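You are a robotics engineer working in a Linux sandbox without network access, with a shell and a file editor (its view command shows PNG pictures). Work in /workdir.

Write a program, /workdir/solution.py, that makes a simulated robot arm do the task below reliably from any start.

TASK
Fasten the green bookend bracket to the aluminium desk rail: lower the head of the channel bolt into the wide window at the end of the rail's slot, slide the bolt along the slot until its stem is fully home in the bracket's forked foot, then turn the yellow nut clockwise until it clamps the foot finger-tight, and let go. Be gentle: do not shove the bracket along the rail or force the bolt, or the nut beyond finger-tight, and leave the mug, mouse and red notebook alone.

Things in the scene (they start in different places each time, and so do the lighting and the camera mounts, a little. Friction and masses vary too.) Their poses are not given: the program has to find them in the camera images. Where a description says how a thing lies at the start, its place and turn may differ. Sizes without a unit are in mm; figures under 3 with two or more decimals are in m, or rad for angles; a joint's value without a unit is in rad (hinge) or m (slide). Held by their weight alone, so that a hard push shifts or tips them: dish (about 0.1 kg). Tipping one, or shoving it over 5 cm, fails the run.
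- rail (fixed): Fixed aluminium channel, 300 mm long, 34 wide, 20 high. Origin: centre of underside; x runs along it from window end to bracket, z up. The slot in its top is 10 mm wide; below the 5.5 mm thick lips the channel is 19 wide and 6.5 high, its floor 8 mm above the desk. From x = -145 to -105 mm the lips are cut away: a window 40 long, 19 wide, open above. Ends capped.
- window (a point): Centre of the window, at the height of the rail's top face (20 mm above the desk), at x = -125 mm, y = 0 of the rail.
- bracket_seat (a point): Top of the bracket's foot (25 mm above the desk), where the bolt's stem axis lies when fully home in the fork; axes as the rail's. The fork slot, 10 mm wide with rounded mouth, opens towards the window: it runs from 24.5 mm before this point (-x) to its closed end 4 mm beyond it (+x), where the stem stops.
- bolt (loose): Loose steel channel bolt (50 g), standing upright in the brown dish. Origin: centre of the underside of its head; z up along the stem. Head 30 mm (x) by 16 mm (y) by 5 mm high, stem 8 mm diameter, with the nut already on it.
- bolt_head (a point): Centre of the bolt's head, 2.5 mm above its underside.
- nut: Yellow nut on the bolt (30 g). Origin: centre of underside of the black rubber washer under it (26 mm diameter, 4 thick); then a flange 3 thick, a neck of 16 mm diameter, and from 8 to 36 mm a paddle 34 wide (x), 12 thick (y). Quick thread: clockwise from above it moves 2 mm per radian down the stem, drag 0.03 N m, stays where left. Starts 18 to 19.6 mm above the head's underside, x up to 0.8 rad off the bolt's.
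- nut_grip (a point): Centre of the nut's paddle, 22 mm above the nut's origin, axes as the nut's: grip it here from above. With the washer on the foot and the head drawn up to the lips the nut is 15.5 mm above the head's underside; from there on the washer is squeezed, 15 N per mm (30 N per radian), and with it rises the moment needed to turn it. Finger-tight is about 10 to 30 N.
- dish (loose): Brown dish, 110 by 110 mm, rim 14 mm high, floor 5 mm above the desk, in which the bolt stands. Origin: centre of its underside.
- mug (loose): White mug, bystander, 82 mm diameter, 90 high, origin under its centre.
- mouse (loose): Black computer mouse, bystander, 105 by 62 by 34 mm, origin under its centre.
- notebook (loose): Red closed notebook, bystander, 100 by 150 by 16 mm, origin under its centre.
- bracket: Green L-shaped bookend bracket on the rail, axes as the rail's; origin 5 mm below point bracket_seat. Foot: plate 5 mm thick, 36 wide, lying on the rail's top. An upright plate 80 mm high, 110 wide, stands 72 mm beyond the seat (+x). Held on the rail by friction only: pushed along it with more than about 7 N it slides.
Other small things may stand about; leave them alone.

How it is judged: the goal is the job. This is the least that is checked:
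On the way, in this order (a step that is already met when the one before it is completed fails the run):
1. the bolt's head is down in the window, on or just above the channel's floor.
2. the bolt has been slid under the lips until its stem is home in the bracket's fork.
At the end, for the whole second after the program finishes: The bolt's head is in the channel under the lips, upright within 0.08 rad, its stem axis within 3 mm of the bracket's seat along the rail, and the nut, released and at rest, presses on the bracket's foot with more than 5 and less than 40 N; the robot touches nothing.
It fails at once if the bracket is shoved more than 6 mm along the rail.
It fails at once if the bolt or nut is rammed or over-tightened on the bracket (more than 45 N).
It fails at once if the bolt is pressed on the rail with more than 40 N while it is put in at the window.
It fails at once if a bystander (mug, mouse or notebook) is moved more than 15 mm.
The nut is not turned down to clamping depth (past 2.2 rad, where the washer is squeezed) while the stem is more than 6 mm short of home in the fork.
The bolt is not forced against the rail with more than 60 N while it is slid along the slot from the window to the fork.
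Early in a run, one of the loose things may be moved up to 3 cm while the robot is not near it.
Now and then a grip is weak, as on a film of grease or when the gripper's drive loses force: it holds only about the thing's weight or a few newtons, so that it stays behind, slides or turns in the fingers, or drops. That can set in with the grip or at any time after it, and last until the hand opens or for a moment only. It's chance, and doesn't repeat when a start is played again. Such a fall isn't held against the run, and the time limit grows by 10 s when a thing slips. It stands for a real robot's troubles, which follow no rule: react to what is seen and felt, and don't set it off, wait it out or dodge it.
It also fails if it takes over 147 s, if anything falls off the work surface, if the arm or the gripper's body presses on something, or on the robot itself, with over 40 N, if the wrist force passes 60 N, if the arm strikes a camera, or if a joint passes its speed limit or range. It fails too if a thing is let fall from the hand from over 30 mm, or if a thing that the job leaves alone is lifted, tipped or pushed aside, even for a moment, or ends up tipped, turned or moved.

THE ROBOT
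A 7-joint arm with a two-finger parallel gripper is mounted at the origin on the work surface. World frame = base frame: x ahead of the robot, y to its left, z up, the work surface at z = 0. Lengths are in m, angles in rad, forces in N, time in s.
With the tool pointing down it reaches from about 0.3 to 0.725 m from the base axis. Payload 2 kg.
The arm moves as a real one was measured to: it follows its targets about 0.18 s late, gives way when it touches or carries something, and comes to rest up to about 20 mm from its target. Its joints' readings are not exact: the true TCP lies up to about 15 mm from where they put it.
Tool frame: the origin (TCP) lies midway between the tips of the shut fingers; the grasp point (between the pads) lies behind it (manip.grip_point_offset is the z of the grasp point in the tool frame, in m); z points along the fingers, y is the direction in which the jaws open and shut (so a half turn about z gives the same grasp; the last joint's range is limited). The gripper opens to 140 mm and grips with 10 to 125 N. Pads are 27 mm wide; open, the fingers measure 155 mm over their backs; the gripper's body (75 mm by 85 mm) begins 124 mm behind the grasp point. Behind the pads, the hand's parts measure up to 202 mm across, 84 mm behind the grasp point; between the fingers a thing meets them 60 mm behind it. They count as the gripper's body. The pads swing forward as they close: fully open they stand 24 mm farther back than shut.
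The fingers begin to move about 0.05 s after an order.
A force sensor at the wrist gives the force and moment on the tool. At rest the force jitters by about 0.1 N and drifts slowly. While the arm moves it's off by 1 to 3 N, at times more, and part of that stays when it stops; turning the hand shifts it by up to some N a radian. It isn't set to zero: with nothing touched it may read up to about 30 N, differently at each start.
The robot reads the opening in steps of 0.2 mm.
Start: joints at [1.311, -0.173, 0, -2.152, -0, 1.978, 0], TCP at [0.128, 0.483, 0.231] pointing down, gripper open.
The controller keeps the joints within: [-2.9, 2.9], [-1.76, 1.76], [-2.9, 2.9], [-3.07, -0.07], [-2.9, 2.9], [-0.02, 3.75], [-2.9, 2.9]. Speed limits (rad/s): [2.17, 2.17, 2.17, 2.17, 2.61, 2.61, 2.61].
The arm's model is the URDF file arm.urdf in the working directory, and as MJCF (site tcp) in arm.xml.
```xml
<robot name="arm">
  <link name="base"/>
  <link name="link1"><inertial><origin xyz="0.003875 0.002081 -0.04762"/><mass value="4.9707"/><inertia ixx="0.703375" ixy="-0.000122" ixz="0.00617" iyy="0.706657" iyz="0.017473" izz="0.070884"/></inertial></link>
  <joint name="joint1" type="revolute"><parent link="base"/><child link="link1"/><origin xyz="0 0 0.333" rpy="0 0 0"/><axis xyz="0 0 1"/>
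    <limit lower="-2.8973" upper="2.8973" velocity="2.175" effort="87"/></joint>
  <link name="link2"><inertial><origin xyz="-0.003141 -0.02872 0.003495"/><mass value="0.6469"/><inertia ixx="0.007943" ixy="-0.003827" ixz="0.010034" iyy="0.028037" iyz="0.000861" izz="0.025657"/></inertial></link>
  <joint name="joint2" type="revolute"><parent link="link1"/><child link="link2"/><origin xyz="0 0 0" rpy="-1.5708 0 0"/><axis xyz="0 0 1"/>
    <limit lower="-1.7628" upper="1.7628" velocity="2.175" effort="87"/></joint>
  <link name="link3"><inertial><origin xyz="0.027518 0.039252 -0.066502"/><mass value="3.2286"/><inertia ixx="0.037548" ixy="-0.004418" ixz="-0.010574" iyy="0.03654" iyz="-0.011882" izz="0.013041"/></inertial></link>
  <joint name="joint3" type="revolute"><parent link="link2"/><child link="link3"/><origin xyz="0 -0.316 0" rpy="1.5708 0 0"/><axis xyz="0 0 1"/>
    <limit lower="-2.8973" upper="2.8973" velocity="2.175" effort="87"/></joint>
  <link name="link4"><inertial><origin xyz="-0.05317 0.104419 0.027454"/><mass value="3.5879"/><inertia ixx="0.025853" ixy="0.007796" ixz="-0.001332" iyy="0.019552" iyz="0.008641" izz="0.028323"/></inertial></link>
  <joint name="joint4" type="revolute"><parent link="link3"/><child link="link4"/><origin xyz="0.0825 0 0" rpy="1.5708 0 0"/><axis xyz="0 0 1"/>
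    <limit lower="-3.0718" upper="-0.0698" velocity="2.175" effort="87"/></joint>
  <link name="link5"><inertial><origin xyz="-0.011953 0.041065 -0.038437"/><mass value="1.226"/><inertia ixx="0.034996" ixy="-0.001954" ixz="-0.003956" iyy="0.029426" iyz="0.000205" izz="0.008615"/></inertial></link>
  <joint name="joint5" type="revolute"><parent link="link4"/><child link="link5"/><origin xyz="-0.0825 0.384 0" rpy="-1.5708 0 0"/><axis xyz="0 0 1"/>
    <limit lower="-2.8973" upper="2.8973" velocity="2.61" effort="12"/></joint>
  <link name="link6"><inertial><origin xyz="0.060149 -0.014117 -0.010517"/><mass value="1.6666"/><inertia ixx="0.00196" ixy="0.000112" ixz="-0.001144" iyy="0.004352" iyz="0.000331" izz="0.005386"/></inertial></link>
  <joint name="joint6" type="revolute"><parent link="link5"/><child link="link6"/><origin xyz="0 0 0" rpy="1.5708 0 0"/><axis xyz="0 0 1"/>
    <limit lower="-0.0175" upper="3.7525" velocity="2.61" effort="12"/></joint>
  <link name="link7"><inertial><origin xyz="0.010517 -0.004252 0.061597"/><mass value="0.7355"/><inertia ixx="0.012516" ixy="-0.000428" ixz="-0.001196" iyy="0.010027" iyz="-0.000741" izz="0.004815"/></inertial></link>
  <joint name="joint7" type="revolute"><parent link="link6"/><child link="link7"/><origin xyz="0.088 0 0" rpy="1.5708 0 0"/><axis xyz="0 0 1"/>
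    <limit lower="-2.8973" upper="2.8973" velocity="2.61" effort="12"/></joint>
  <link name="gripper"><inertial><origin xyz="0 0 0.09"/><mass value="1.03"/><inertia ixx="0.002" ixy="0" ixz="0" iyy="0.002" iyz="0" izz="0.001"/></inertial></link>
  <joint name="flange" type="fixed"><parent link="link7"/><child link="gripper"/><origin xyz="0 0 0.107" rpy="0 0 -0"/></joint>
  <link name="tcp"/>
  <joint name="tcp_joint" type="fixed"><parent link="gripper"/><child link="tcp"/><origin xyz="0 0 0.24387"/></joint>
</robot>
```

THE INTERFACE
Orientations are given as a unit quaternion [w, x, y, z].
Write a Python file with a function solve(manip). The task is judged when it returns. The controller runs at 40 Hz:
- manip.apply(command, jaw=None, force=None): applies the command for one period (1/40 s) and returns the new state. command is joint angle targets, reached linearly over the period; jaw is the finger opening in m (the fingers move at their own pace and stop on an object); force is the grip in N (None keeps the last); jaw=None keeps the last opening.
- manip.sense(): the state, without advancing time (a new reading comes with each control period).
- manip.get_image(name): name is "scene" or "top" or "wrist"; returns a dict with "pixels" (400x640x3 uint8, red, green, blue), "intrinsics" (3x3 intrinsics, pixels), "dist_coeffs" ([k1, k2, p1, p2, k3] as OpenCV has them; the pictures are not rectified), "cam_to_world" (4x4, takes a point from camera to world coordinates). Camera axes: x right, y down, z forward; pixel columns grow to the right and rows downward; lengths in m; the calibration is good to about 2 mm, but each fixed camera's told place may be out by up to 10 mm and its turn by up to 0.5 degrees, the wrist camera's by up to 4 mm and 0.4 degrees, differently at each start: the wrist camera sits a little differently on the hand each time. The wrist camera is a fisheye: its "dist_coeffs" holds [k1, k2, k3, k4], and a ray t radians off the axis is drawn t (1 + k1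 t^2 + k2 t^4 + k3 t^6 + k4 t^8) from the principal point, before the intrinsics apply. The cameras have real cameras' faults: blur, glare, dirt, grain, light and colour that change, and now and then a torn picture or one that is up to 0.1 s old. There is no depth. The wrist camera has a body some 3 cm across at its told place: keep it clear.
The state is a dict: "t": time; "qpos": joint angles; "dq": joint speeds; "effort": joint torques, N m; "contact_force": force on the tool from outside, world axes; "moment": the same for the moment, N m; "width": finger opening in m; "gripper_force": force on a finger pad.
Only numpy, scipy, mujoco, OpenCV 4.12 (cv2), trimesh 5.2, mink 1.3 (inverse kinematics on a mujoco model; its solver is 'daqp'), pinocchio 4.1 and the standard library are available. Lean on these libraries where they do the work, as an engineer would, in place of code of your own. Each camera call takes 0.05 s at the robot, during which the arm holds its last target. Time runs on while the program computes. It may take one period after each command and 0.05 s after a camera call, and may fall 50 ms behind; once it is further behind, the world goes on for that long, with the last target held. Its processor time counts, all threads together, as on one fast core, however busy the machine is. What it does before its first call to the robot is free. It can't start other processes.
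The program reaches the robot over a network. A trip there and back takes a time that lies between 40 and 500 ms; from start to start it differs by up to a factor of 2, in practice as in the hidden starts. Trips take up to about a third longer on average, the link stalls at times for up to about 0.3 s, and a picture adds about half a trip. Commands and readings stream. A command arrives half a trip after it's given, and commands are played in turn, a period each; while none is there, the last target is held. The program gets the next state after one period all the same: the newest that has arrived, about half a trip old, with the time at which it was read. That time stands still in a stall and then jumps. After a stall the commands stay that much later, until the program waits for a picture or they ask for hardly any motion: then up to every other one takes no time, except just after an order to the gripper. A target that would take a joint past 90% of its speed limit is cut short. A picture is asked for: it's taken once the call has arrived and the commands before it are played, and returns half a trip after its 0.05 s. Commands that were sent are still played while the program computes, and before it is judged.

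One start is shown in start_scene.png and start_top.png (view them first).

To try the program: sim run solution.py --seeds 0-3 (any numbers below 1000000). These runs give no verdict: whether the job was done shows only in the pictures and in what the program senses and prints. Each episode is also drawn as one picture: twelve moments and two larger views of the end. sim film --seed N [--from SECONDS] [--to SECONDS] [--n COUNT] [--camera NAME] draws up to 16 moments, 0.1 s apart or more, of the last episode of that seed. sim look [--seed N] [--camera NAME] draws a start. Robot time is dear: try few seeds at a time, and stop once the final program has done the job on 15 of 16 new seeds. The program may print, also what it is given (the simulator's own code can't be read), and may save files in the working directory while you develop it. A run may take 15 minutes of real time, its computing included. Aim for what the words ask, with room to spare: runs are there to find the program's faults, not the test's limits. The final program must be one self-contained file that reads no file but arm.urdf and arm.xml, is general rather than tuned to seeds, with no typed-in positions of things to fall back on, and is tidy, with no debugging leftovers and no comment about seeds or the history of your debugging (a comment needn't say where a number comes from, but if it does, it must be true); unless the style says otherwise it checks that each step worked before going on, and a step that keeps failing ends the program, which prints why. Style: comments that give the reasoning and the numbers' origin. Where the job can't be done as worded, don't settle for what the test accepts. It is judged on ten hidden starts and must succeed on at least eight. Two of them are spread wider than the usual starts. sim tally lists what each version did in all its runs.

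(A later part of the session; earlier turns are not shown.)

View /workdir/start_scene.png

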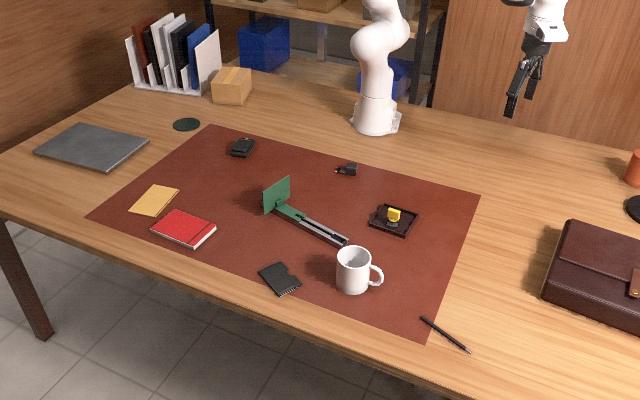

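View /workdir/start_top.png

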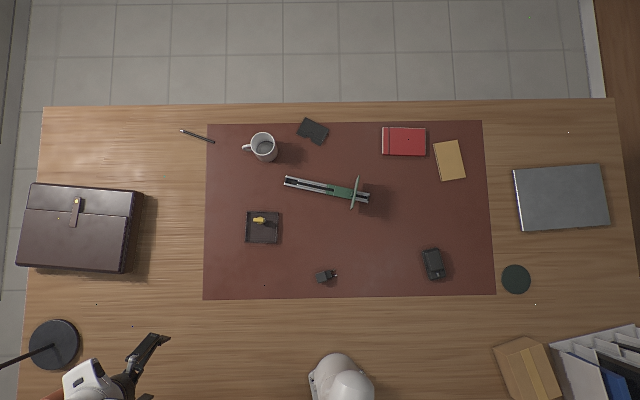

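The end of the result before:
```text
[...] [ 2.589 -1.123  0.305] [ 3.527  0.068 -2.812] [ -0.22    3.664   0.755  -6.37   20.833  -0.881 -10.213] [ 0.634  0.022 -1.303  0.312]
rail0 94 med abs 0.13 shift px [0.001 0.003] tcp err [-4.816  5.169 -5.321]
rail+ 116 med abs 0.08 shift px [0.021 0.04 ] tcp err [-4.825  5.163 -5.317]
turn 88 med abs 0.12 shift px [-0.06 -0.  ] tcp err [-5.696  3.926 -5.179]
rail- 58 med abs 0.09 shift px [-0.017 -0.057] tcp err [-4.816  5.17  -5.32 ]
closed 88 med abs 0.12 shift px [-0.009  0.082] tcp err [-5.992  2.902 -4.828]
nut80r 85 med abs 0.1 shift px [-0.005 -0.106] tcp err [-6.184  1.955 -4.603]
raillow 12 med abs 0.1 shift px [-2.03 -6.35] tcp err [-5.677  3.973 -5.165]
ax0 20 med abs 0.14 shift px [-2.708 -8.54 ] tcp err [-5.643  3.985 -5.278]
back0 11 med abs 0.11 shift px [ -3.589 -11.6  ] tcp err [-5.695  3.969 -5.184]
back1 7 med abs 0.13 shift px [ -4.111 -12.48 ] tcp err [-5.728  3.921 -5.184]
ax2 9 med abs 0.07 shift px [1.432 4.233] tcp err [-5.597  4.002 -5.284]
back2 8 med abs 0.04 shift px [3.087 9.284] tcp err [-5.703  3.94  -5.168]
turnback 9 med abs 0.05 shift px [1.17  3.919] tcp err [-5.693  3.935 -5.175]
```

```bash
mkdir -p /workdir/dev/parts && cd /workdir && cat > dev/parts/a_head.py <<'EOF'
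"""Fasten the bookend bracket to the desk rail with the channel bolt.

Three layers:
  Arm    drives the soft, sticky arm along straight lines by feeding its friction forward.
  Scene  fits the known shapes to the wrist pictures. One filter holds the poses of rail, bracket
         and bolt together with the errors of the joint readings and of the camera mount.
  Job    the steps of the task, each of them checked, and what to do when the grip slips.

Lengths are in m (MM converts the task's figures), poses are 4x4 matrices.
"""
import itertools

import cv2
import mink
import mujoco
import numpy as np
from scipy.interpolate import CubicSpline
from scipy.spatial.transform import Rotation

MM = 1e-3
DT = 1 / 40


class Failure(Exception):
    """A step that cannot be done; ends the program."""


class Setback(Exception):
    """A step that went wrong in a way that a new look and a new grip can mend."""


def pose(position=(0, 0, 0), rotvec=(0, 0, 0)):
    T = np.eye(4)
    T[:3, :3] = cv2.Rodrigues(np.array(rotvec, float))[0]
    T[:3, 3] = position
    return T


def shift(x=0.0, y=0.0, z=0.0):
    return pose((x, y, z))


def turn(yaw):
    return pose(rotvec=(0, 0, yaw))


def transform(T, points):
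    return points @ T[:3, :3].T + T[:3, 3]


def yaw_of(T):
    return np.arctan2(T[1, 0], T[0, 0])


def tilt_of(T):
    return np.arccos(np.clip(T[2, 2], -1, 1))


def wrap(angle, period=2 * np.pi):
    return (angle + period / 2) % period - period / 2


def difference(A, B):
    """Translation and rotation vector, in the parent's axes, that take pose A to pose B."""
    return B[:3, 3] - A[:3, 3], Rotation.from_matrix(B[:3, :3] @ A[:3, :3].T).as_rotvec()


inv = np.linalg.inv
DOWN = pose(rotvec=(np.pi, 0, 0))  # turns an upright frame into a tool pointing down on it

EOF
cat > dev/parts/b_arm.py <<'EOF'

# ------------------------------------------------------------------------------------------------
# Motion
# ------------------------------------------------------------------------------------------------

class Arm:
    """Straight-line motion of the TCP, good to a few tenths of a mm after a correction or two.

    The joint torques show the arm to be a spring and damper per joint plus a Cartesian one at the
    flange. It yields about 0.3 N/mm, so that dry friction of about 1 N m leaves it centimetres
    off its target, and the link is too slow to close a tight loop. Each target is therefore set
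    off by the deflection which yields the torque needed. The friction torques are learnt anew
    whenever the arm has come to rest in free air.
    """

    # Round figures close to a least-squares fit of the measured torques to the following error.
    JOINT_STIFFNESS = np.diag([37.0, 29, 47, 26, 35, 25, 10])
    FLANGE_STIFFNESS = np.diag([400.0, 400, 400, 15, 15, 15])
    JOINT_DAMPING = np.diag([4.0, 6, 5, 5, 3, 2, 1])
    FLANGE_DAMPING = np.diag([37.0, 37, 37, 2, 2, 2])
    # First guess, from the same measurements, of the torque that just moves each joint down / up.
    FIRST_BREAKAWAY = np.array([[-1.1, -3.0, -0.9, 0.0, -0.5, -0.5, -0.5],
                                [0.3, -0.8, 0.7, 2.0, 0.5, 0.6, 0.5]])
    JOINT_SPEED = np.array([1.0, 1.0, 1.0, 1.0, 1.3, 1.3, 1.7])  # at most 65 % of the limits
    DEADBAND = 2e-4  # rad; a joint asked to move less (0.1 mm at the TCP) is left stuck

    def __init__(self):
        self.model = mujoco.MjModel.from_xml_path("arm.xml")
        self.data = mujoco.MjData(self.model)
        self.flange = self.model.body("gripper").id
        self.configuration = mink.Configuration(self.model)
        self.tcp_task = mink.FrameTask("tcp", "site", position_cost=1.0, orientation_cost=0.3)
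        # Joint 3 is the spare one: it stays where it is, and so adds no friction to a move.
        self.posture_task = mink.PostureTask(self.model, cost=[0, 0, 1.0, 0, 0, 0, 0])
        self.limits = [mink.ConfigurationLimit(self.model, min_distance_from_limits=0.06)]
        self.offsets = np.zeros(7)  # true minus read joint angles, kept up to date by Scene
        self.breakaway = self.FIRST_BREAKAWAY.copy()
        self.heading = np.zeros(7)  # -1, 0, 1: the way each joint is being driven
        self.friction = self.breakaway.mean(0)
        self.push = np.zeros(3)  # force to exert with the TCP
        self.jaw = self.grip_force = None
        self.trip = 0.5  # round trip of the link, measured with every picture

    def connect(self, manip):
        self.manip = manip
        self.state = manip.sense()
        self.reference = self.q.copy()
        self.anchor = self.q.copy()
        self.rest_q = self.q.copy()
        self.command = self.q.copy()
        self.forces = [self.state["contact_force"]]

    @property
    def q(self):
        return np.array(self.state["qpos"])

    @property
    def tcp(self):
        return self.forward(self.q + self.offsets)

    @property
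    def width(self):
        return self.state["width"]

    def force(self, count=4):
        return np.mean(self.forces[-count:], axis=0)

    def forward(self, q):
        self.data.qpos[:] = q
        mujoco.mj_kinematics(self.model, self.data)
        T = np.eye(4)
        T[:3, :3] = self.data.site_xmat[0].reshape(3, 3)
        T[:3, 3] = self.data.site_xpos[0]
        return T

    def inverse(self, goal, q):
        """Joint readings near q which put the true TCP at goal."""
        self.configuration.update(q + self.offsets)
        self.posture_task.set_target(q + self.offsets)
        self.tcp_task.set_target(mink.SE3.from_matrix(goal))
        for _ in range(20):
            step = mink.solve_ik(self.configuration, [self.tcp_task, self.posture_task], 1.0,
                                 "daqp", damping=1e-5, limits=self.limits)
            self.configuration.integrate_inplace(step, 1.0)
            if np.abs(step).max() < 1e-3:
                break
        if np.linalg.norm(self.tcp_task.compute_error(self.configuration)) > 0.01:
            raise Failure(f"the pose at {np.round(goal[:3, 3], 3)} is out of reach")
        return self.configuration.q - self.offsets

    def impedance(self, q):
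        """Stiffness, damping and inertia in joint space, and the TCP's Jacobian."""
        self.data.qpos[:] = q
        mujoco.mj_fwdPosition(self.model, self.data)
        J, J_tcp = np.zeros((6, 7)), np.zeros((3, 7))
        mujoco.mj_jacBody(self.model, self.data, J[:3], J[3:], self.flange)
        mujoco.mj_jacSite(self.model, self.data, J_tcp, None, 0)
        return (self.JOINT_STIFFNESS + J.T @ self.FLANGE_STIFFNESS @ J,
                self.JOINT_DAMPING + J.T @ self.FLANGE_DAMPING @ J, J_tcp)

    def tick(self, q=None, velocity=np.zeros(7), acceleration=np.zeros(7)):
        """One control period along the reference q, or holding it."""
        if q is not None:
            self.reference = q
            ahead = q + 0.08 * velocity  # the friction torque takes about that long to swing over
            travel = ahead - self.anchor
            moved = np.abs(travel) > self.DEADBAND
            self.heading[moved] = np.sign(travel[moved])
            self.anchor[moved] = (ahead - self.heading * self.DEADBAND)[moved]
        low, high = self.breakaway
        wanted = (high + low) / 2 + self.heading * (high - low) / 2
        self.friction += 0.5 * (wanted - self.friction)
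        K, D, J_tcp = self.impedance(self.reference)
        inertial = np.zeros(7)
        mujoco.mj_mulM(self.model, self.data, inertial, acceleration)
        torque = self.friction + D @ velocity + inertial + J_tcp.T @ self.push
        self.command = self.reference + np.linalg.solve(K, torque)
        self.state = self.manip.apply(self.command, jaw=self.jaw, force=self.grip_force)
        self.forces.append(self.state["contact_force"])

    def hold(self, seconds):
        for _ in range(round(seconds / DT)):
            self.tick()

    def follow(self, poses, seconds, stop=None):
        """Pass through the poses, easing in and out. True if stop() ended the move early."""
        knots = [self.reference]
        for goal in poses:
            knots.append(self.inverse(goal, knots[-1]))
        path = CubicSpline(np.linspace(0, 1, len(knots)), knots)
        steepest = np.abs(np.diff(knots, axis=0)).max(0) * len(poses)
        seconds = max(seconds, (steepest / self.JOINT_SPEED).max())
        ease = np.hanning(round(np.clip(seconds, 0.25, 0.9) / DT) + 2)
        progress = np.cumsum(np.convolve(np.ones(max(1, round(seconds / DT))), ease))
        qs = path(progress / progress[-1])
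        velocities = np.gradient(qs, DT, axis=0)
        for step in zip(qs, velocities, np.gradient(velocities, DT, axis=0)):
            self.tick(*step)
            if stop and stop():
                return True
        return False

    def move(self, goal, speed=0.25, stop=None):
        """Straight line to goal. The hand turns the way that keeps joint 7 within its range."""
        start = self.forward(self.reference + self.offsets)
        spin = wrap(yaw_of(goal) - yaw_of(start))
        spin = min(spin + 2 * np.pi * np.arange(-1, 2), key=lambda s: abs(self.wrist(goal) - self.wrist_after(start, goal, s)))
        travel, lean = difference(start, pose(goal[:3, 3]) @ turn(-spin) @ pose(-goal[:3, 3]) @ goal)
        distance = np.linalg.norm(travel)
        count = int(max(distance / 0.04, np.linalg.norm(lean) / 0.15, abs(spin) / 0.4)) + 2
        poses = [pose(start[:3, 3] + u * travel) @ turn(u * spin) @ pose(rotvec=u * lean)
                 @ pose(-start[:3, 3]) @ start for u in np.arange(1, count + 1) / count]
        return self.follow(poses, distance / speed, stop)

    def wrist(self, goal):
        """Joint 7 at goal, roughly: with the tool down it is the bearing less the tool's yaw."""
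        return wrap(np.arctan2(goal[1, 3], goal[0, 3]) - yaw_of(goal))

    def wrist_after(self, start, goal, spin):
        bearing = np.arctan2(goal[1, 3], goal[0, 3]) - np.arctan2(start[1, 3], start[0, 3])
        return self.reference[6] + bearing - spin

    def settle(self, free=True):
        """Wait until the last command has been played and the readings show the arm at rest."""
        start, calm = self.state["t"], 0
        while calm < 3 and self.state["t"] < start + 2.5:
            self.tick()
            late = self.state["t"] > start + self.trip + 0.3
            calm = calm + 1 if late and np.abs(self.state["dq"]).max() < 0.0025 else 0
        self.rest(free)

    def rest(self, free):
        """Take the arm's place as the new reference and let friction hold it there.

        A joint creeps to a halt where the spring's torque equals its friction, so in free air the
        torque at rest is the breakaway torque for the way it went.
        """
        q = self.q
        if free:
            torque = self.impedance(q)[0] @ (self.command - q)
            for j in np.flatnonzero(self.heading):
                side = int(self.heading[j] > 0)
                stuck = abs(q[j] - self.rest_q[j]) < self.DEADBAND / 2
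                # A joint that did not move at all needs more than it was given.
                level = torque[j] + 0.05 * self.heading[j] * stuck
                self.breakaway[side, j] += np.clip(level - self.breakaway[side, j], -0.5, 0.5)
        self.heading[:] = 0
        self.reference, self.anchor, self.rest_q = q.copy(), q.copy(), q.copy()

    def place(self, goal, speed=0.05, tolerance=0.4 * MM):
        """Move to goal in free air and correct until the TCP is there; returns the miss."""
        for _ in range(4):
            self.move(goal, speed)
            self.settle()
            offset, rotation = difference(self.tcp, goal)
            # Height matters half as much; a rotation counts by its effect 50 mm away.
            miss = max(np.linalg.norm(offset * [1, 1, 0.5]), 50 * MM * np.linalg.norm(rotation))
            if miss < tolerance:
                break
        return miss

    def picture(self, name, free=True):
        """A picture of the arm at rest. The wait for it doubles as the wait of settle()."""
        if self.heading.any():
            self.hold(0.45)
        start = self.state["t"]
        image = self.manip.get_image(name)
        self.state = self.manip.sense()
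        # A picture takes one and a half trips and 0.05 s.
        self.trip += 0.5 * (np.clip((self.state["t"] - start - 0.05) / 1.5, 0.04, 0.7) - self.trip)
        if self.heading.any():
            self.rest(free)
        return image

EOF
cat > dev/fake.py <<'EOF'
"""Offline stand-in for the arm: fitted impedance, dry friction, link delay."""
import numpy as np,mujoco,collections
class Fake:
    def __init__(s,seed,trip):
        r=s.r=np.random.default_rng(seed);s.m=mujoco.MjModel.from_xml_path('arm.xml');s.m.opt.gravity[:]=0;s.m.opt.timestep=1/400
        s.m.opt.noslip_iterations=5;s.m.dof_solimp[:,:2]=.9999;s.m.dof_solref[:,0]=.005
        s.m.dof_frictionloss[:]=np.array([.73,1.2,.8,1,.6,.55,.5])*r.uniform(.7,1.3,7);s.m.dof_damping[:]=.1
        s.b=np.array([-.43,-2.1,0,1,0,.07,0])*r.uniform(.6,1.4,7)
        s.d=mujoco.MjData(s.m);s.d.qpos[:]=[1.311,-.173,0,-2.152,0,1.978,0];s.c=s.d.qpos.copy();s.f=s.c.copy()
        s.n=int(trip/2*40);s.Q=collections.deque([s.c.copy()]*s.n);s.S=collections.deque([s.st()]*(s.n+1),maxlen=s.n+1);s.log=[]
    def st(s):return dict(t=s.d.time,qpos=s.d.qpos+s.r.normal(0,2e-5,7),dq=s.d.qvel+s.r.normal(0,6e-4,7),contact_force=np.zeros(3),moment=np.zeros(3),width=.04)
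    def sense(s):return s.S[0]
    def apply(s,c,jaw=None,force=None):
        s.Q.append(np.array(c));c1=s.Q.popleft();J=np.zeros((6,7))
        for i in range(10):
            s.f+=(s.c+(c1-s.c)*(i+1)/10-s.f)*(1/400/.05)
            mujoco.mj_step1(s.m,s.d);mujoco.mj_jacBody(s.m,s.d,J[:3],J[3:],8)
            s.d.qfrc_applied[:]=(np.diag([40,30,50,25,35,25,10])+J.T@np.diag([400,400,400,15,15,15])@J)@(s.f-s.d.qpos)-(np.diag([4,6,5,5,3,2,1])+J.T@np.diag([37,37,37,2,2,2])@J)@s.d.qvel-s.b*np.array([1,s.d.site_xpos[0,0]/.6,1,1,1,1,1])
            mujoco.mj_step2(s.m,s.d)
        s.c=c1;s.S.append(s.st());s.log.append(s.d.site_xpos[0].copy());s.last=np.array(c);return s.S[0]
    def get_image(s,n):
        for i in range(3*s.n+2):s.apply(s.last if hasattr(s,'last') else s.c)
EOF
cat > dev/t_arm.py <<'EOF'
import sys;sys.path.insert(0,'dev')
exec(open('dev/parts/a_head.py').read()+open('dev/parts/b_arm.py').read())
from fake import Fake
np.set_printoptions(precision=2,suppress=True,linewidth=160)
for seed in range(4):
    f=Fake(seed,.25+.08*seed);a=Arm();a.connect(f)
    def go(T,v=.25,pic=True):
        i=len(f.log);p0=a.tcp[:3,3];a.move(T,v);a.picture('w') if pic else a.settle();e=difference(a.tcp,T)
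        L=np.array(f.log[i:])-p0;u=T[:3,3]-p0;u/=np.linalg.norm(u)+1e-9
        print('  t %.1f'%a.state['t'],e[0]*1e3,e[1]*1e3,'dev %.2f'%(np.linalg.norm(L-np.outer(L@u,u),axis=1).max()*1e3))
    print(seed)
    go(shift(.6,.05,.16)@turn(1.5)@DOWN);go(shift(.6,0,.16)@turn(0)@DOWN);go(shift(.6,-.1,.16)@turn(-1.6)@DOWN)
    N=shift(.48,.25,.04)@turn(.4)@DOWN
    go(N@shift(z=-.1));go(N@pose(rotvec=(.55,0,0))@shift(z=-.1));go(N@pose(rotvec=(-.55,0,0))@shift(z=-.1));go(N@shift(z=-.035),.1)
    go(N@shift(z=-.03),.05,0);go(N@shift(z=-.03),.05,0);go(N,.04,0);go(N,.04,0)
    go(N@shift(z=-.04),.08);W=shift(.6,.1,.05)@turn(1.2)@DOWN;go(W,.15);go(W@shift(z=.005),.03,0);go(W@shift(z=.005),.03,0);go(W@shift(z=.02),.015,0);go(W@shift(-.15,0,.02),.025,0)
    print(a.breakaway-np.array([f.b-f.m.dof_frictionloss,f.b+f.m.dof_frictionloss]))
EOF
python3 dev/t_arm.py
```

```text
0
  t 4.2 [ 1.64 -0.61  1.12] [ 0.04 -0.69  2.17] dev 6.25
  t 6.8 [-1.12  0.36  0.93] [  0.01   0.04 -14.89] dev 1.46
  t 9.4 [-0.09  0.36 -0.05] [  0.12   0.75 -12.88] dev 0.25
  t 12.7 [ 1.82  0.71 -1.33] [ 1.08 -2.   32.97] dev 2.38
  t 14.6 [-0.04  1.76  1.77] [24.72 -0.54  8.  ] dev 2.29
  t 17.4 [ 2.12 -0.07  1.34] [-12.88 -19.68  -0.57] dev 3.00
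  t 19.8 [0.81 2.12 0.93] [16.63 -4.55 -6.  ] dev 2.70
  t 20.9 [ 2.21  1.63 -1.95] [ 8.96 -7.4  -2.49] dev 2.01
  t 22.1 [ 1.96  0.11 -1.67] [ 3.09 -6.2  -0.63] dev 1.14
  t 24.3 [ 3.43  0.91 -2.13] [ 3.74 -7.08 -0.55] dev 3.41
  t 25.3 [ 0.56 -0.57 -0.55] [-0.1   0.3  -0.51] dev 0.74
  t 27.2 [-6.71 -4.04  5.45] [-11.86  22.48   0.04] dev 7.94
  t 30.3 [-5.36 -0.51  1.84] [-4.2  27.54  0.42] dev 5.88
  t 31.4 [-3.05 -0.13  0.87] [-2.53 17.81  0.3 ] dev 2.56
  t 32.4 [-1.6   0.1  -0.59] [-0.94  8.07  0.32] dev 1.03
  t 35.0 [ 4.31  1.1  -1.12] [  2.89 -14.62   0.32] dev 4.55
  t 42.5 [-3.76 -1.01  3.29] [ -1.05 -22.14  28.38] dev 6.22
[[ 0.06  1.51 -0.32  0.94  1.33  0.87  0.24]
 [-1.01  0.01  0.12 -0.57 -0.82 -0.38 -1.07]]
1
  t 4.3 [2.89 0.03 0.5 ] [ 0.66 -0.38  4.91] dev 3.23
  t 6.9 [0.78 0.47 0.49] [ -2.41  -0.34 -18.56] dev 0.96
  t 9.6 [ 1.09 -0.32 -0.04] [ -2.11   0.37 -16.2 ] dev 1.09
  t 12.9 [-0.49  0.45 -1.58] [ 4.55  3.9  36.32] dev 5.22
  t 15.0 [0.35 0.86 1.61] [21.21 -0.62 10.09] dev 2.80
  t 17.9 [2.24 0.21 1.05] [-14.32 -15.29   3.02] dev 4.25
  t 20.3 [-2.73 -1.02  2.71] [14.54 -9.9  -4.5 ] dev 4.24
  t 21.5 [-1.56 -1.43  0.07] [  6.21 -11.37  -0.64] dev 1.83
  t 22.5 [-4.02 -2.7   0.15] [ 1.72 -2.73 -0.51] dev 0.74
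  t 24.7 [ 2.42  0.65 -5.99] [ 3.55 -6.24 -0.47] dev 3.54
  t 25.8 [ 0.48 -0.34 -3.92] [-0.75  2.06 -0.5 ] dev 1.28
  t 27.7 [-1.37 -1.27  8.86] [-8.4  16.61 -0.43] dev 3.80
  t 30.8 [1.82 0.87 0.37] [-3.61 22.46  0.58] dev 9.44
  t 32.2 [1.85 0.86 0.93] [-1.76 11.47  0.42] dev 4.34
  t 33.5 [2.43 0.97 0.5 ] [-0.07  1.18  0.22] dev 1.38
  t 36.1 [ 7.93  1.89 -4.14] [  2.85 -16.28   0.12] dev 7.29
  t 43.5 [-10.84  -1.56   6.12] [ -0.77 -17.69  39.94] dev 11.64
[[ 0.05  2.51 -0.27  1.84  1.06  0.55  0.54]
 [-0.71 -0.58  0.07 -2.01 -0.45 -0.05 -1.2 ]]
2
  t 4.4 [ 1.82 -0.06 -0.24] [ 0.01 -0.24  3.58] dev 5.30
  t 7.2 [-0.34  1.44 -0.52] [ -0.02   0.23 -10.02] dev 0.71
  t 10.0 [-0.73  0.24  0.02] [ 0.32  2.03 -9.43] dev 0.91
  t 13.5 [ 0.71  0.71 -0.96] [ 0.7   0.5  20.66] dev 1.34
  t 15.7 [-0.42  1.32  1.58] [19.34  1.86  5.03] dev 2.13
  t 18.7 [ 1.61 -0.22  1.  ] [-10.42 -18.3   -4.96] dev 2.79
  t 21.3 [0.79 2.49 0.78] [16.21 -4.94 -5.58] dev 2.38
  t 22.6 [ 2.06  2.04 -2.14] [ 8.56 -7.43 -1.83] dev 1.93
  t 23.9 [ 0.99  0.19 -2.03] [ 1.91 -3.82 -0.25] dev 1.27
  t 26.3 [ 3.24  1.37 -2.19] [ 3.74 -7.32 -0.37] dev 3.54
  t 27.4 [ 0.29 -0.17 -0.58] [-0.23  0.3  -0.34] dev 0.46
  t 29.5 [-6.01 -3.49  6.01] [-10.48  19.93  -0.38] dev 7.07
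  t 32.8 [-3.94 -0.42  1.54] [-4.28 25.22  0.5 ] dev 5.13
  t 34.1 [-1.74 -0.07  0.5 ] [-2.62 15.33  0.39] dev 1.73
  t 35.4 [-0.98  0.09 -0.02] [-0.88  5.02  0.38] dev 0.72
  t 38.1 [ 4.83  1.06 -1.53] [  2.67 -16.37   0.48] dev 5.02
  t 45.7 [-5.16 -2.41  3.82] [ -1.1  -19.77  30.65] dev 6.07
[[ 0.03  1.59  0.05  1.03  1.21  0.75  0.31]
 [-0.7   0.   -0.25 -0.72 -0.92 -0.25 -0.81]]
3
  t 4.4 [-0.65 -0.18  1.02] [ 1.28 -1.53 -0.26] dev 4.57
  t 7.3 [-0.79  0.78 -0.26] [-3.01  0.06 -9.44] dev 0.98
  t 10.2 [-1.55  0.33  1.64] [-0.61 -1.27 -9.81] dev 2.76
  t 13.8 [ 0.21  0.82 -0.85] [ 2.14  2.32 24.33] dev 1.33
  t 16.0 [-0.36  0.65  0.73] [18.44 -0.81 12.14] dev 2.24
  t 19.2 [ 1.96 -0.57  0.95] [-10.26 -19.64  -7.62] dev 2.95
  t 21.8 [1.3  1.68 0.71] [11.21 -7.92 -2.93] dev 2.44
  t 23.1 [ 2.51  0.4  -2.41] [ 4.56 -8.84 -0.55] dev 1.85
  t 24.3 [-0.12 -1.01 -2.53] [-0.06 -0.17 -0.5 ] dev 2.28
  t 26.8 [ 3.61  0.97 -2.19] [ 3.95 -7.79 -0.46] dev 3.78
  t 28.0 [ 0.22 -0.13 -0.52] [-0.26  0.27  0.61] dev 0.41
  t 30.2 [-4.69 -2.5   6.46] [-8.69 16.45  0.91] dev 5.44
  t 33.6 [-2.22 -0.5   2.05] [-3.63 21.19  0.16] dev 3.63
  t 34.8 [ 0.3  -0.01  1.6 ] [-1.95 11.11  0.2 ] dev 0.93
  t 36.0 [2.01 0.28 0.35] [-0.35  1.4   0.27] dev 1.96
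  t 38.7 [ 8.59  1.38 -0.88] [  3.37 -20.96   0.28] dev 8.50
  t 46.3 [-7.28 -0.54  2.66] [ -1.04 -15.53  22.43] dev 7.40
[[ 0.04  1.36  0.04  1.49  0.84  0.56  0.08]
 [-0.95  0.03 -0.24 -0.46 -0.73 -0.06 -0.99]]
```

```bash
cd /workdir && cat > dev/v6.py <<'EOF'
import pickle,numpy as np,mujoco,cv2,sys
m=mujoco.MjModel.from_xml_path('arm.xml'); d=mujoco.MjData(m)
log=pickle.load(open(sys.argv[1],'rb'))[0]
g=lambda k:np.array([l[1][k] for l in log]);t=g('t');keep=np.r_[True,np.diff(t)>0];t=t[keep];q=g('qpos')[keep];ef=g('effort')[keep];dq=g('dq')[keep]
a=np.gradient(dq,t,axis=0);R=[]
for x,v,aa,e in zip(q,dq,a,ef):
    d.qpos[:]=x;d.qvel[:]=v;mujoco.mj_forward(m,d);d.qacc[:]=aa;o=np.zeros(7);mujoco.mj_rne(m,d,1,o);R.append(e-o-m.dof_armature*aa)
R=np.array(R);out=[]
for j in range(8):
    im=np.full((420,450,3),255,np.uint8)
    if j<7:
        y=R[:,j];x=np.arcsinh(dq[:,j]/.01);lo,hi=np.percentile(y,[.3,99.7])+np.array([-.2,.2])
        for v in(-1,-.1,-.01,.01,.1,1):X=int(225+np.arcsinh(v/.01)*36);cv2.line(im,(X,0),(X,420),(220,)*3);cv2.putText(im,str(v),(X,410),0,.4,0)
        for v in np.arange(-5,5,.25):Y=int(400-(v-lo)/(hi-lo)*390);cv2.line(im,(0,Y),(450,Y),(220,)*3);cv2.putText(im,str(v),(0,Y),0,.4,0)
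        for xx,yy,tt in zip(x,y,t/t[-1]):cv2.circle(im,(int(225+xx*36),int(400-(yy-lo)/(hi-lo)*390)),1,(int(255*(1-tt)),0,int(255*tt)),-1)
        cv2.putText(im,'j%d'%(j+1),(60,20),0,.7,0)
    out.append(im)
cv2.imwrite('m.png',np.vstack([np.hstack(out[:4]),np.hstack(out[4:])]))
EOF
python3 dev/v6.py dev/p1.pkl
```

View /workdir/m.png

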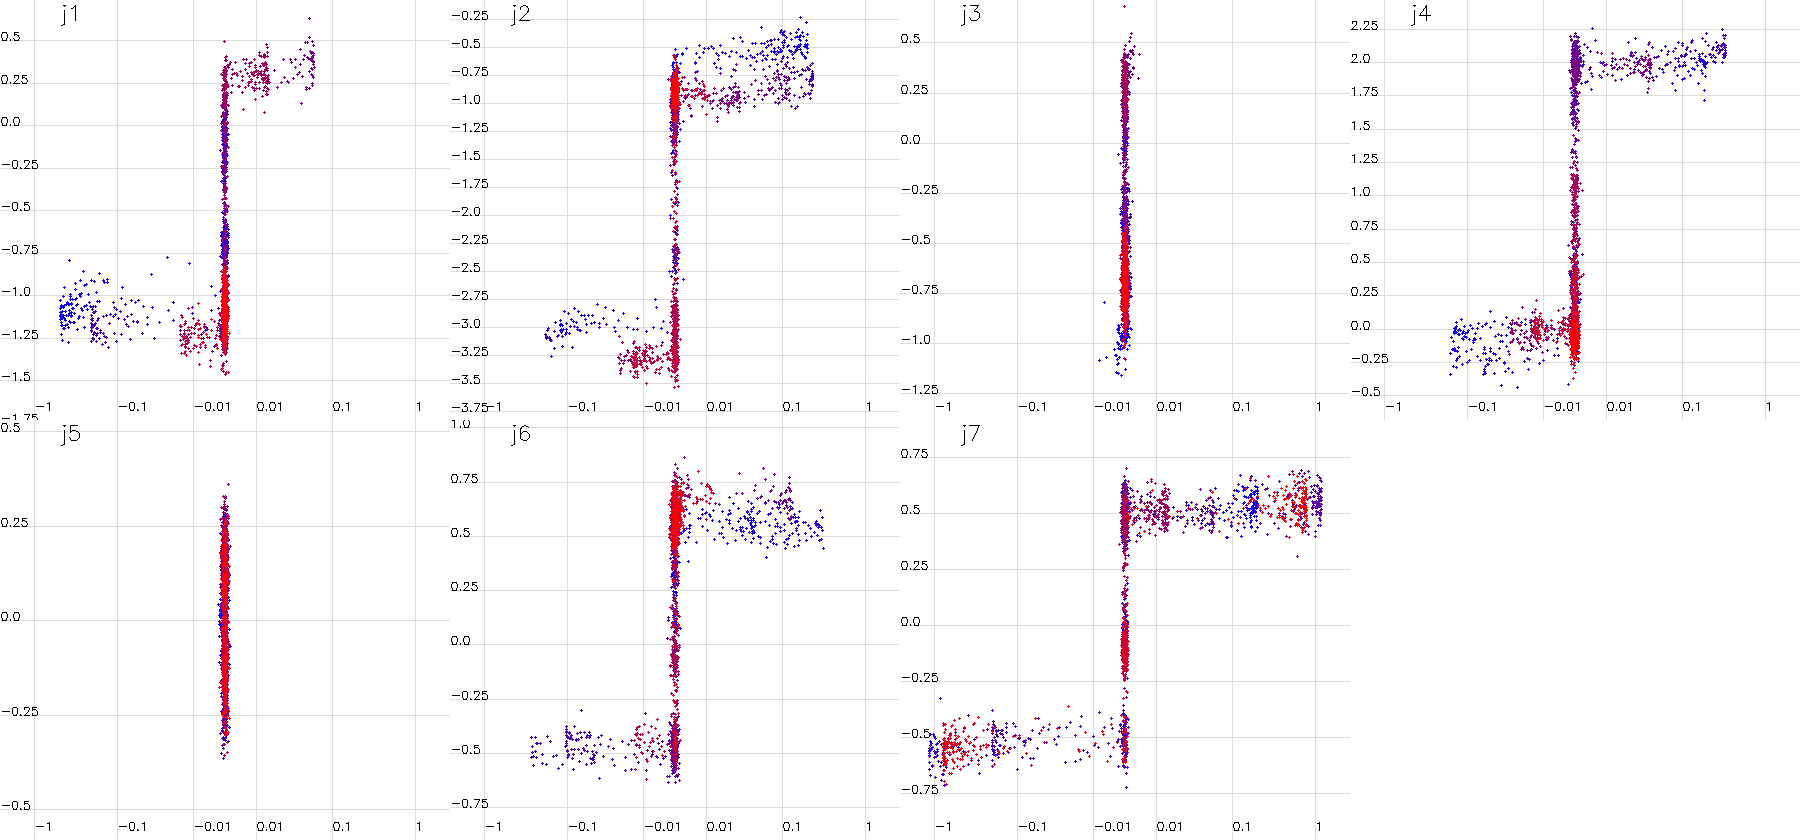

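```bash
cd /workdir && cat > dev/parts/b_arm.py <<'EOF'

# ------------------------------------------------------------------------------------------------
# Motion
# ------------------------------------------------------------------------------------------------

class Arm:
    """Straight-line motion of the TCP, good to a few tenths of a mm after a correction or two.

    The joint torques show the arm to be a spring and damper per joint plus a Cartesian one at the
    flange. It yields some 3 mm per N, so that dry friction of about 1 N m leaves it up to a
    centimetre off its target, and the link is too slow to close a tight loop. Each target is
    therefore set off by the deflection that yields the torque needed. Friction, and the bias left
    by unmodelled weight, are learnt from the measured torques while the arm moves in free air.
    """

    # Round figures close to a least-squares fit of the measured torques to the following error.
    JOINT_STIFFNESS = np.diag([40.0, 30, 50, 25, 35, 25, 10])
    FLANGE_STIFFNESS = np.diag([400.0, 400, 400, 15, 15, 15])
    JOINT_DAMPING = np.diag([4.0, 6, 5, 5, 3, 2, 1])
    FLANGE_DAMPING = np.diag([37.0, 37, 37, 2, 2, 2])
    # First guesses in N m, read off the same measurements.
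    FIRST_BIAS = [-0.4, -1.9, -0.3, 1.0, 0.0, 0.05, 0.0]
    FIRST_FRICTION = [0.75, 1.2, 0.75, 1.0, 0.6, 0.55, 0.5]
    JOINT_SPEED = np.array([1.0, 1.0, 1.0, 1.0, 1.3, 1.3, 1.6])  # about 60 % of the limits at most
    DEADBAND = 2e-4  # rad; a joint asked to move less (0.1 mm at the TCP) is left stuck

    def __init__(self):
        self.model = mujoco.MjModel.from_xml_path("arm.xml")
        self.data = mujoco.MjData(self.model)
        self.flange = self.model.body("gripper").id
        self.configuration = mink.Configuration(self.model)
        self.tcp_task = mink.FrameTask("tcp", "site", position_cost=1.0, orientation_cost=0.3)
        # Joint 3 is the spare one: it stays where it is, and so adds no friction to a move.
        self.posture_task = mink.PostureTask(self.model, cost=[0, 0, 1.0, 0, 0, 0, 0])
        self.limits = [mink.ConfigurationLimit(self.model, min_distance_from_limits=0.08)]
        self.offsets = np.zeros(7)  # true minus read joint angles, kept up to date by Scene
        self.drag = np.column_stack([self.FIRST_BIAS, self.FIRST_FRICTION])
        self.drag_covariance = np.tile(np.diag([0.5, 0.25]) ** 2, (7, 1, 1))
        self.slack = np.zeros(7)  # modelled spring torque less the measured one
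        self.heading = np.zeros(7)  # -1, 0, 1: the way each joint is being driven
        self.eased_heading = np.zeros(7)
        self.push = np.zeros(3)  # force to exert with the TCP
        self.free = True  # nothing is touched, so friction may be learnt
        self.jaw = self.grip_force = None
        self.trip = 0.4  # round trip of the link, measured with every picture

    def connect(self, manip):
        self.manip = manip
        self.states = [manip.sense()]
        self.reference = self.anchor = self.command = self.q

    @property
    def state(self):
        return self.states[-1]

    @property
    def q(self):
        return np.array(self.state["qpos"])

    @property
    def tcp(self):
        return self.forward(self.q + self.offsets)

    def mean(self, key, count=4):
        return np.mean([state[key] for state in self.states[-count:]], axis=0)

    def forward(self, q):
        self.data.qpos[:] = q
        mujoco.mj_kinematics(self.model, self.data)
        T = np.eye(4)
        T[:3, :3] = self.data.site_xmat[0].reshape(3, 3)
        T[:3, 3] = self.data.site_xpos[0]
        return T

    def inverse(self, goal, q):
        """Joint readings near q which put the true TCP at goal."""
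        self.configuration.update(q + self.offsets)
        self.posture_task.set_target(q + self.offsets)
        self.tcp_task.set_target(mink.SE3.from_matrix(goal))
        for _ in range(20):
            step = mink.solve_ik(self.configuration, [self.tcp_task, self.posture_task], 1.0,
                                 "daqp", damping=1e-5, limits=self.limits)
            self.configuration.integrate_inplace(step, 1.0)
            if np.abs(step).max() < 1e-3:
                break
        if np.linalg.norm(self.tcp_task.compute_error(self.configuration)) > 0.02:
            raise Failure(f"the pose at {np.round(goal[:3, 3], 3)} is out of reach")
        return self.configuration.q - self.offsets

    def dynamics(self, q, velocity, acceleration):
        """Stiffness and damping matrices; torque of weight; torque of inertia and of the push."""
        self.data.qpos[:], self.data.qvel[:] = q, 0
        mujoco.mj_forward(self.model, self.data)
        weight = self.data.qfrc_bias.copy()
        self.data.qvel[:], self.data.qacc[:] = velocity, acceleration
        mujoco.mj_inverse(self.model, self.data)
        J, J_tcp = np.zeros((6, 7)), np.zeros((3, 7))
        mujoco.mj_jacBody(self.model, self.data, J[:3], J[3:], self.flange)
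        mujoco.mj_jacSite(self.model, self.data, J_tcp, None, 0)
        return (self.JOINT_STIFFNESS + J.T @ self.FLANGE_STIFFNESS @ J,
                self.JOINT_DAMPING + J.T @ self.FLANGE_DAMPING @ J,
                weight, self.data.qfrc_inverse - weight + J_tcp.T @ self.push)

    def tick(self, q=None, velocity=np.zeros(7), acceleration=np.zeros(7)):
        """One control period along the reference q, or holding the reference."""
        if q is not None:
            self.reference = q
            ahead = q + 0.05 * velocity  # the eased heading takes about that long to swing over
            travel = ahead - self.anchor
            moved = np.abs(travel) > self.DEADBAND
            self.heading[moved] = np.sign(travel[moved])
            self.anchor = np.where(moved, ahead - self.heading * self.DEADBAND, self.anchor)
        self.eased_heading += 0.5 * (self.heading - self.eased_heading)
        K, D, _, load = self.dynamics(self.reference, velocity, acceleration)
        bias, friction = self.drag.T
        torque = bias + self.eased_heading * friction + self.slack + D @ velocity + load
        self.command = self.reference + np.linalg.solve(K, torque)
        state = self.manip.apply(self.command, jaw=self.jaw, force=self.grip_force)
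        if state["t"] > self.state["t"]:
            self.states.append(state)
            if self.free and len(self.states) > 2:
                self.learn_drag(*self.states[-3:])

    def learn_drag(self, before, now, after):
        """Kalman filter per joint: while it turns, its spare torque is bias +- friction."""
        span = after["t"] - before["t"]
        if span > 0.1:
            return
        acceleration = (after["dq"] - before["dq"]) / span
        _, _, weight, load = self.dynamics(now["qpos"], now["dq"], acceleration)
        spare = now["effort"] - weight - load
        speeds = np.array([before["dq"], now["dq"], after["dq"]])
        # The bias changes with the arm's reach, by some tenths of a N m per rad.
        self.drag_covariance[:, 0, 0] += 0.1 * np.abs(now["dq"][:6]).max() * DT + 1e-6
        # Torque noise is 0.06 N m; fast or jerky motion adds errors of the model.
        noise = 0.08 + 0.5 * np.abs(now["dq"]) + 0.3 * np.abs(load)
        for j in np.flatnonzero((speeds.min(0) > 0.002) | (speeds.max(0) < -0.002)):
            row, P = np.array([1, np.sign(now["dq"][j])]), self.drag_covariance[j]
            gain = P @ row / (row @ P @ row + noise[j] ** 2)
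            self.drag[j] += gain * (spare[j] - row @ self.drag[j])
            P -= np.outer(gain, row @ P)

    def hold(self, seconds):
        for _ in range(round(seconds / DT)):
            self.tick()

    def follow(self, poses, seconds, stop=None):
        """Pass through the poses, easing in and out. True if stop() ended the move early."""
        knots = [self.reference]
        for goal in poses:
            knots.append(self.inverse(goal, knots[-1]))
        path = CubicSpline(np.linspace(0, 1, len(knots)), knots)
        steepest = np.abs(np.diff(knots, axis=0)).max(0) * len(poses)
        seconds = max(seconds, (steepest / self.JOINT_SPEED).max())
        ease = np.hanning(round(np.clip(1.5 * np.sqrt(steepest.max()), 0.3, 0.9) / DT) + 2)
        progress = np.cumsum(np.convolve(np.ones(max(1, round(seconds / DT))), ease))
        qs = path(progress / progress[-1])
        velocities = np.gradient(qs, DT, axis=0)
        for step in zip(qs, velocities, np.gradient(velocities, DT, axis=0)):
            self.tick(*step)
            if stop and stop():
                return True
        return False

    def move(self, goal, speed=0.3, stop=None):
        """Straight line to goal. The hand turns the way round that keeps joint 7 in range."""
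        start = self.forward(self.reference + self.offsets)
        spin = wrap(yaw_of(goal) - yaw_of(start))
        wrist = self.reference[6] + bearing_of(goal) - bearing_of(start) - spin
        spin += wrist - wrap(wrist)
        travel = goal[:3, 3] - start[:3, 3]
        lean = difference(start, turn(-spin) @ goal)[1]
        distance = np.linalg.norm(travel)
        count = int(max(distance / 0.04, np.linalg.norm(lean) / 0.15, abs(spin) / 0.4)) + 2
        poses = []
        for u in np.arange(1, count + 1) / count:
            poses.append(turn(u * spin) @ pose(rotvec=u * lean) @ start)
            poses[-1][:3, 3] = start[:3, 3] + u * travel
        return self.follow(poses, distance / speed, stop)

    def settle(self):
        """Wait until the last command has been played and the readings show the arm at rest."""
        start = self.state["t"]
        while self.state["t"] < start + 2.5:
            self.tick()
            if self.state["t"] > start + self.trip + 0.35 and np.abs(self.mean("dq")).max() < 0.002:
                break
        self.rest(4)

    def rest(self, readings):
        """Take the arm's place as the new reference and let friction hold it there."""
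        K, _, weight, _ = self.dynamics(self.q, 0, 0)
        if np.abs(self.mean("dq", readings)).max() < 0.005:
            slack = K @ (self.command - self.q) - (self.mean("effort", readings) - weight)
            self.slack += readings / (readings + 4) * np.clip(slack - self.slack, -0.3, 0.3)
        self.heading[:] = 0
        self.reference = self.anchor = self.q

    def place(self, goal, speed=0.05, tolerance=0.4 * MM):
        """Move to goal in free air and correct until the TCP is there; returns the miss."""
        for _ in range(4):
            self.move(goal, speed)
            self.settle()
            offset, rotation = difference(self.tcp, goal)
            # Height matters half as much; a rotation counts by its effect 50 mm away.
            miss = max(np.linalg.norm(offset * [1, 1, 0.5]), 50 * MM * np.linalg.norm(rotation))
            if miss < tolerance:
                break
        return miss

    def picture(self, name):
        """A picture with the arm at rest. The wait for it doubles as the wait of settle()."""
        moving = self.heading.any()
        if moving:
            self.hold(0.45)
        start = self.state["t"]
        image = self.manip.get_image(name)
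        self.states.append(self.manip.sense())
        # A picture takes one and a half trips and 0.05 s.
        self.trip += 0.4 * (np.clip((self.state["t"] - start - 0.05) / 1.5, 0.04, 0.7) - self.trip)
        if moving:
            self.rest(1)
        return image

EOF
python3 - <<'EOF'
p='dev/parts/a_head.py';s=open(p).read()
s=s.replace('def tilt_of','def bearing_of(T):\n    return np.arctan2(T[1, 3], T[0, 3])\n\n\ndef tilt_of');open(p,'w').write(s)
p='dev/fake.py';s=open(p).read()
s=s.replace("s.m.opt.gravity[:]=0;","s.m0=mujoco.MjModel.from_xml_path('arm.xml');s.d0=mujoco.MjData(s.m0);s.tau=np.zeros(7);s.m.opt.gravity[:]=0;")
s=s.replace("def st(s):return dict(","def g(s):\n        s.d0.qpos[:]=s.d.qpos;mujoco.mj_forward(s.m0,s.d0);return s.d0.qfrc_bias+np.array([0,.05,.04,-.15,0,-.03,.03])\n    def st(s):return dict(effort=s.tau+s.g()+s.r.normal(0,.055,7),")
s=s.replace("s.d.qfrc_applied[:]=(","s.tau=(").replace("@s.d.qvel-s.b*","@s.d.qvel;s.d.qfrc_applied[:]=s.tau-s.b*")
open(p,'w').write(s)
p='dev/t_arm.py';s=open(p).read()
s=s.replace("a.breakaway-np.array([f.b-f.m.dof_frictionloss,f.b+f.m.dof_frictionloss])","a.drag.T-np.array([f.b,f.m.dof_frictionloss]),a.slack");open(p,'w').write(s)
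EOF
python3 dev/t_arm.py
```

```text
0
  t 4.2 [-0.09  0.13  0.84] [ 0.14 -1.38 -0.4 ] dev 5.75
  t 6.9 [0.58 0.05 0.34] [-0.01 -0.7   0.07] dev 0.72
  t 9.6 [ 0.52 -0.08  0.17] [-0.13 -0.84  0.42] dev 0.58
  t 12.9 [0.31 0.12 0.15] [ 0.04 -0.09 -1.08] dev 1.31
  t 15.2 [ 0.1  -0.12  0.09] [-1.83 -0.04 -0.56] dev 1.04
  t 18.1 [ 0.12  0.4  -0.19] [1.8  2.06 1.93] dev 1.57
  t 20.6 [0.28 0.1  0.14] [-0.59 -0.98  0.73] dev 0.59
  t 21.7 [0.71 0.32 0.04] [ 1.24 -2.37 -0.22] dev 0.78
  t 22.6 [0.19 0.01 0.19] [ 0.18 -0.37 -0.25] dev 0.17
  t 24.4 [ 0.03 -0.09  0.1 ] [-0.17  0.28 -0.27] dev 0.28
  t 25.4 [ 0.07 -0.05  0.08] [-0.01  0.03 -0.28] dev 0.07
  t 27.3 [ 0.28  0.03 -0.12] [ 0.1  -0.27 -0.28] dev 0.27
  t 30.4 [-0.27  0.08  0.22] [ 0.02 -0.15 -2.32] dev 0.84
  t 31.5 [-0.2  -0.24  0.21] [-0.12  0.72 -0.6 ] dev 0.31
  t 32.5 [-0.14  0.18 -0.14] [-0.05  0.5   0.11] dev 0.20
  t 34.4 [ 0.27  0.15 -0.13] [ 0.13 -0.68 -0.03] dev 0.35
  t 41.9 [0.08 0.09 0.02] [ 0.01  0.13 -0.32] dev 0.32
[[ 0.    0.25 -0.3  -0.13  0.02 -0.04  0.04]
 [-0.    0.    0.17 -0.    0.    0.    0.01]] [-0.02 -0.05 -0.04  0.13  0.01  0.01 -0.04]
1
  t 4.3 [-0.11 -0.58  0.92] [-2.42 -1.8   0.45] dev 3.33
  t 7.1 [0.57 0.28 0.22] [ 1.08 -0.64  0.98] dev 1.48
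  t 9.8 [ 0.18 -0.07  0.22] [-0.25 -0.39  0.75] dev 0.53
  t 13.2 [-0.05  0.37  0.19] [ 1.08  0.37 -3.08] dev 1.36
  t 15.6 [ 0.13 -0.09  0.  ] [-2.47 -0.15 -2.49] dev 1.42
  t 18.5 [ 0.16  0.53 -0.38] [2.39 1.55 2.34] dev 2.29
  t 21.1 [0.42 0.13 0.31] [-0.84 -1.36 -1.39] dev 0.65
  t 22.2 [0.74 0.14 0.21] [ 1.08 -2.94 -2.01] dev 0.78
  t 23.3 [ 0.16 -0.05  0.07] [ 0.29 -0.41  0.04] dev 0.17
  t 25.1 [-0.12 -0.03  0.15] [-0.01  0.12 -1.63] dev 0.28
  t 26.2 [0.15 0.12 0.06] [ 0.36 -0.59  0.4 ] dev 0.21
  t 28.1 [-0.03  0.03  0.  ] [ 0.24 -0.27 -1.42] dev 0.23
  t 31.3 [-0.52  0.3   0.43] [ 0.06 -0.03 -2.75] dev 0.92
  t 32.4 [-0.22 -0.04  0.32] [ 0.02  0.44 -0.03] dev 0.35
  t 33.5 [-0.1  -0.06  0.01] [ 0.05  0.24 -0.09] dev 0.10
  t 35.5 [-0.12 -0.09  0.02] [-0.02  0.53 -0.16] dev 0.22
  t 43.0 [-0.08  0.07 -0.01] [ 0.11  0.69 -0.44] dev 0.35
[[ 0.02  0.24 -0.3  -0.17 -0.   -0.04  0.05]
 [-0.01 -0.    0.12  0.    0.01  0.    0.01]] [ 0.   -0.04 -0.04  0.16 -0.02  0.02 -0.02]
2
  t 4.4 [-0.13  0.23  0.9 ] [ 0.13 -1.46 -0.24] dev 5.59
  t 7.3 [ 0.21 -0.23  0.21] [-0.72  0.49  0.56] dev 1.06
  t 10.2 [ 0.33 -0.36  0.18] [-0.88 -0.61  0.44] dev 0.40
  t 13.7 [ 0.16 -0.26  0.1 ] [-0.99  0.4  -0.91] dev 1.16
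  t 16.3 [ 0.03 -0.19 -0.14] [-1.76 -0.69  0.54] dev 1.09
  t 19.4 [ 0.13  0.1  -0.1 ] [0.62 4.01 4.38] dev 1.27
  t 22.1 [0.2  0.05 0.12] [-1.17  0.32  2.2 ] dev 0.50
  t 23.3 [ 0.71  0.06 -0.39] [ 0.41 -0.82  0.4 ] dev 0.71
  t 24.4 [-0.22 -0.02  0.03] [-0.27  0.6  -0.2 ] dev 0.25
  t 26.4 [-0.27 -0.07  0.3 ] [-0.32  0.66  2.48] dev 0.56
  t 27.5 [-0.02  0.09 -0.2 ] [-0.01  0.1   0.48] dev 0.16
  t 29.6 [-0.23  0.02 -0.13] [-0.07  0.24  0.58] dev 0.33
  t 32.9 [-0.44  0.19  0.39] [-0.    0.18 -0.98] dev 0.92
  t 34.2 [-0.1  -0.01  0.21] [-0.02  0.51  2.26] dev 0.25
  t 35.3 [ 0.07 -0.04 -0.1 ] [ 0.04 -0.07  0.63] dev 0.11
  t 37.4 [0.16 0.   0.03] [ 0.03  0.16 -0.47] dev 0.18
  t 45.0 [ 0.15 -0.02 -0.08] [ 0.03 -0.2  -1.54] dev 0.33
[[ 0.02  0.19 -0.3  -0.14  0.01 -0.05  0.03]
 [-0.    0.   -0.2   0.01  0.02  0.01  0.01]] [-0.01 -0.01 -0.05  0.12  0.    0.03 -0.04]
3
  t 4.4 [-0.49  0.95  1.11] [ 3.28 -1.47 -1.01] dev 4.69
  t 7.4 [ 0.53 -1.03  0.35] [-3.75 -0.76  1.5 ] dev 1.27
  t 10.4 [0.52 0.44 0.26] [ 1.17 -1.37 -0.16] dev 0.80
  t 14.0 [ 0.33 -0.07  0.16] [-0.67 -0.78 -2.21] dev 1.67
  t 16.6 [ 0.1  -0.21 -0.12] [-2.66 -0.17 -1.28] dev 1.45
  t 19.8 [ 0.06  0.38 -0.22] [2.03 2.46 2.91] dev 2.06
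  t 22.6 [ 0.14 -0.01  0.3 ] [-1.17 -0.37  1.9 ] dev 0.69
  t 23.9 [0.55 0.21 0.11] [ 0.65 -1.6  -0.39] dev 0.59
  t 25.0 [0.19 0.14 0.02] [ 0.49 -0.56 -2.35] dev 0.08
  t 27.0 [ 0.01 -0.09  0.07] [-0.11 -0.32 -1.62] dev 0.15
  t 28.1 [-0.22 -0.03 -0.03] [ 0.17  0.52 -1.85] dev 0.22
  t 30.3 [ 0.14 -0.04 -0.12] [ 0.02 -0.62  0.38] dev 0.25
  t 33.7 [-0.44  0.42  0.56] [ 1.04 -0.14 -2.58] dev 0.77
  t 35.0 [ 0.27 -0.16  0.27] [-0.02 -0.03 -0.08] dev 0.28
  t 36.2 [ 0.17  0.29 -0.11] [ 0.09 -0.71 -1.49] dev 0.36
  t 38.5 [-0.02  0.   -0.07] [-0.03  0.14 -0.3 ] dev 0.30
  t 46.1 [ 0.06  0.13 -0.08] [-0.02  0.17 -0.39] dev 0.31
[[ 0.01  0.26 -0.3  -0.12 -0.01 -0.03  0.05]
 [ 0.   -0.   -0.19  0.01  0.01  0.    0.01]] [-0.02 -0.04 -0.06  0.14 -0.   -0.01 -0.04]
```

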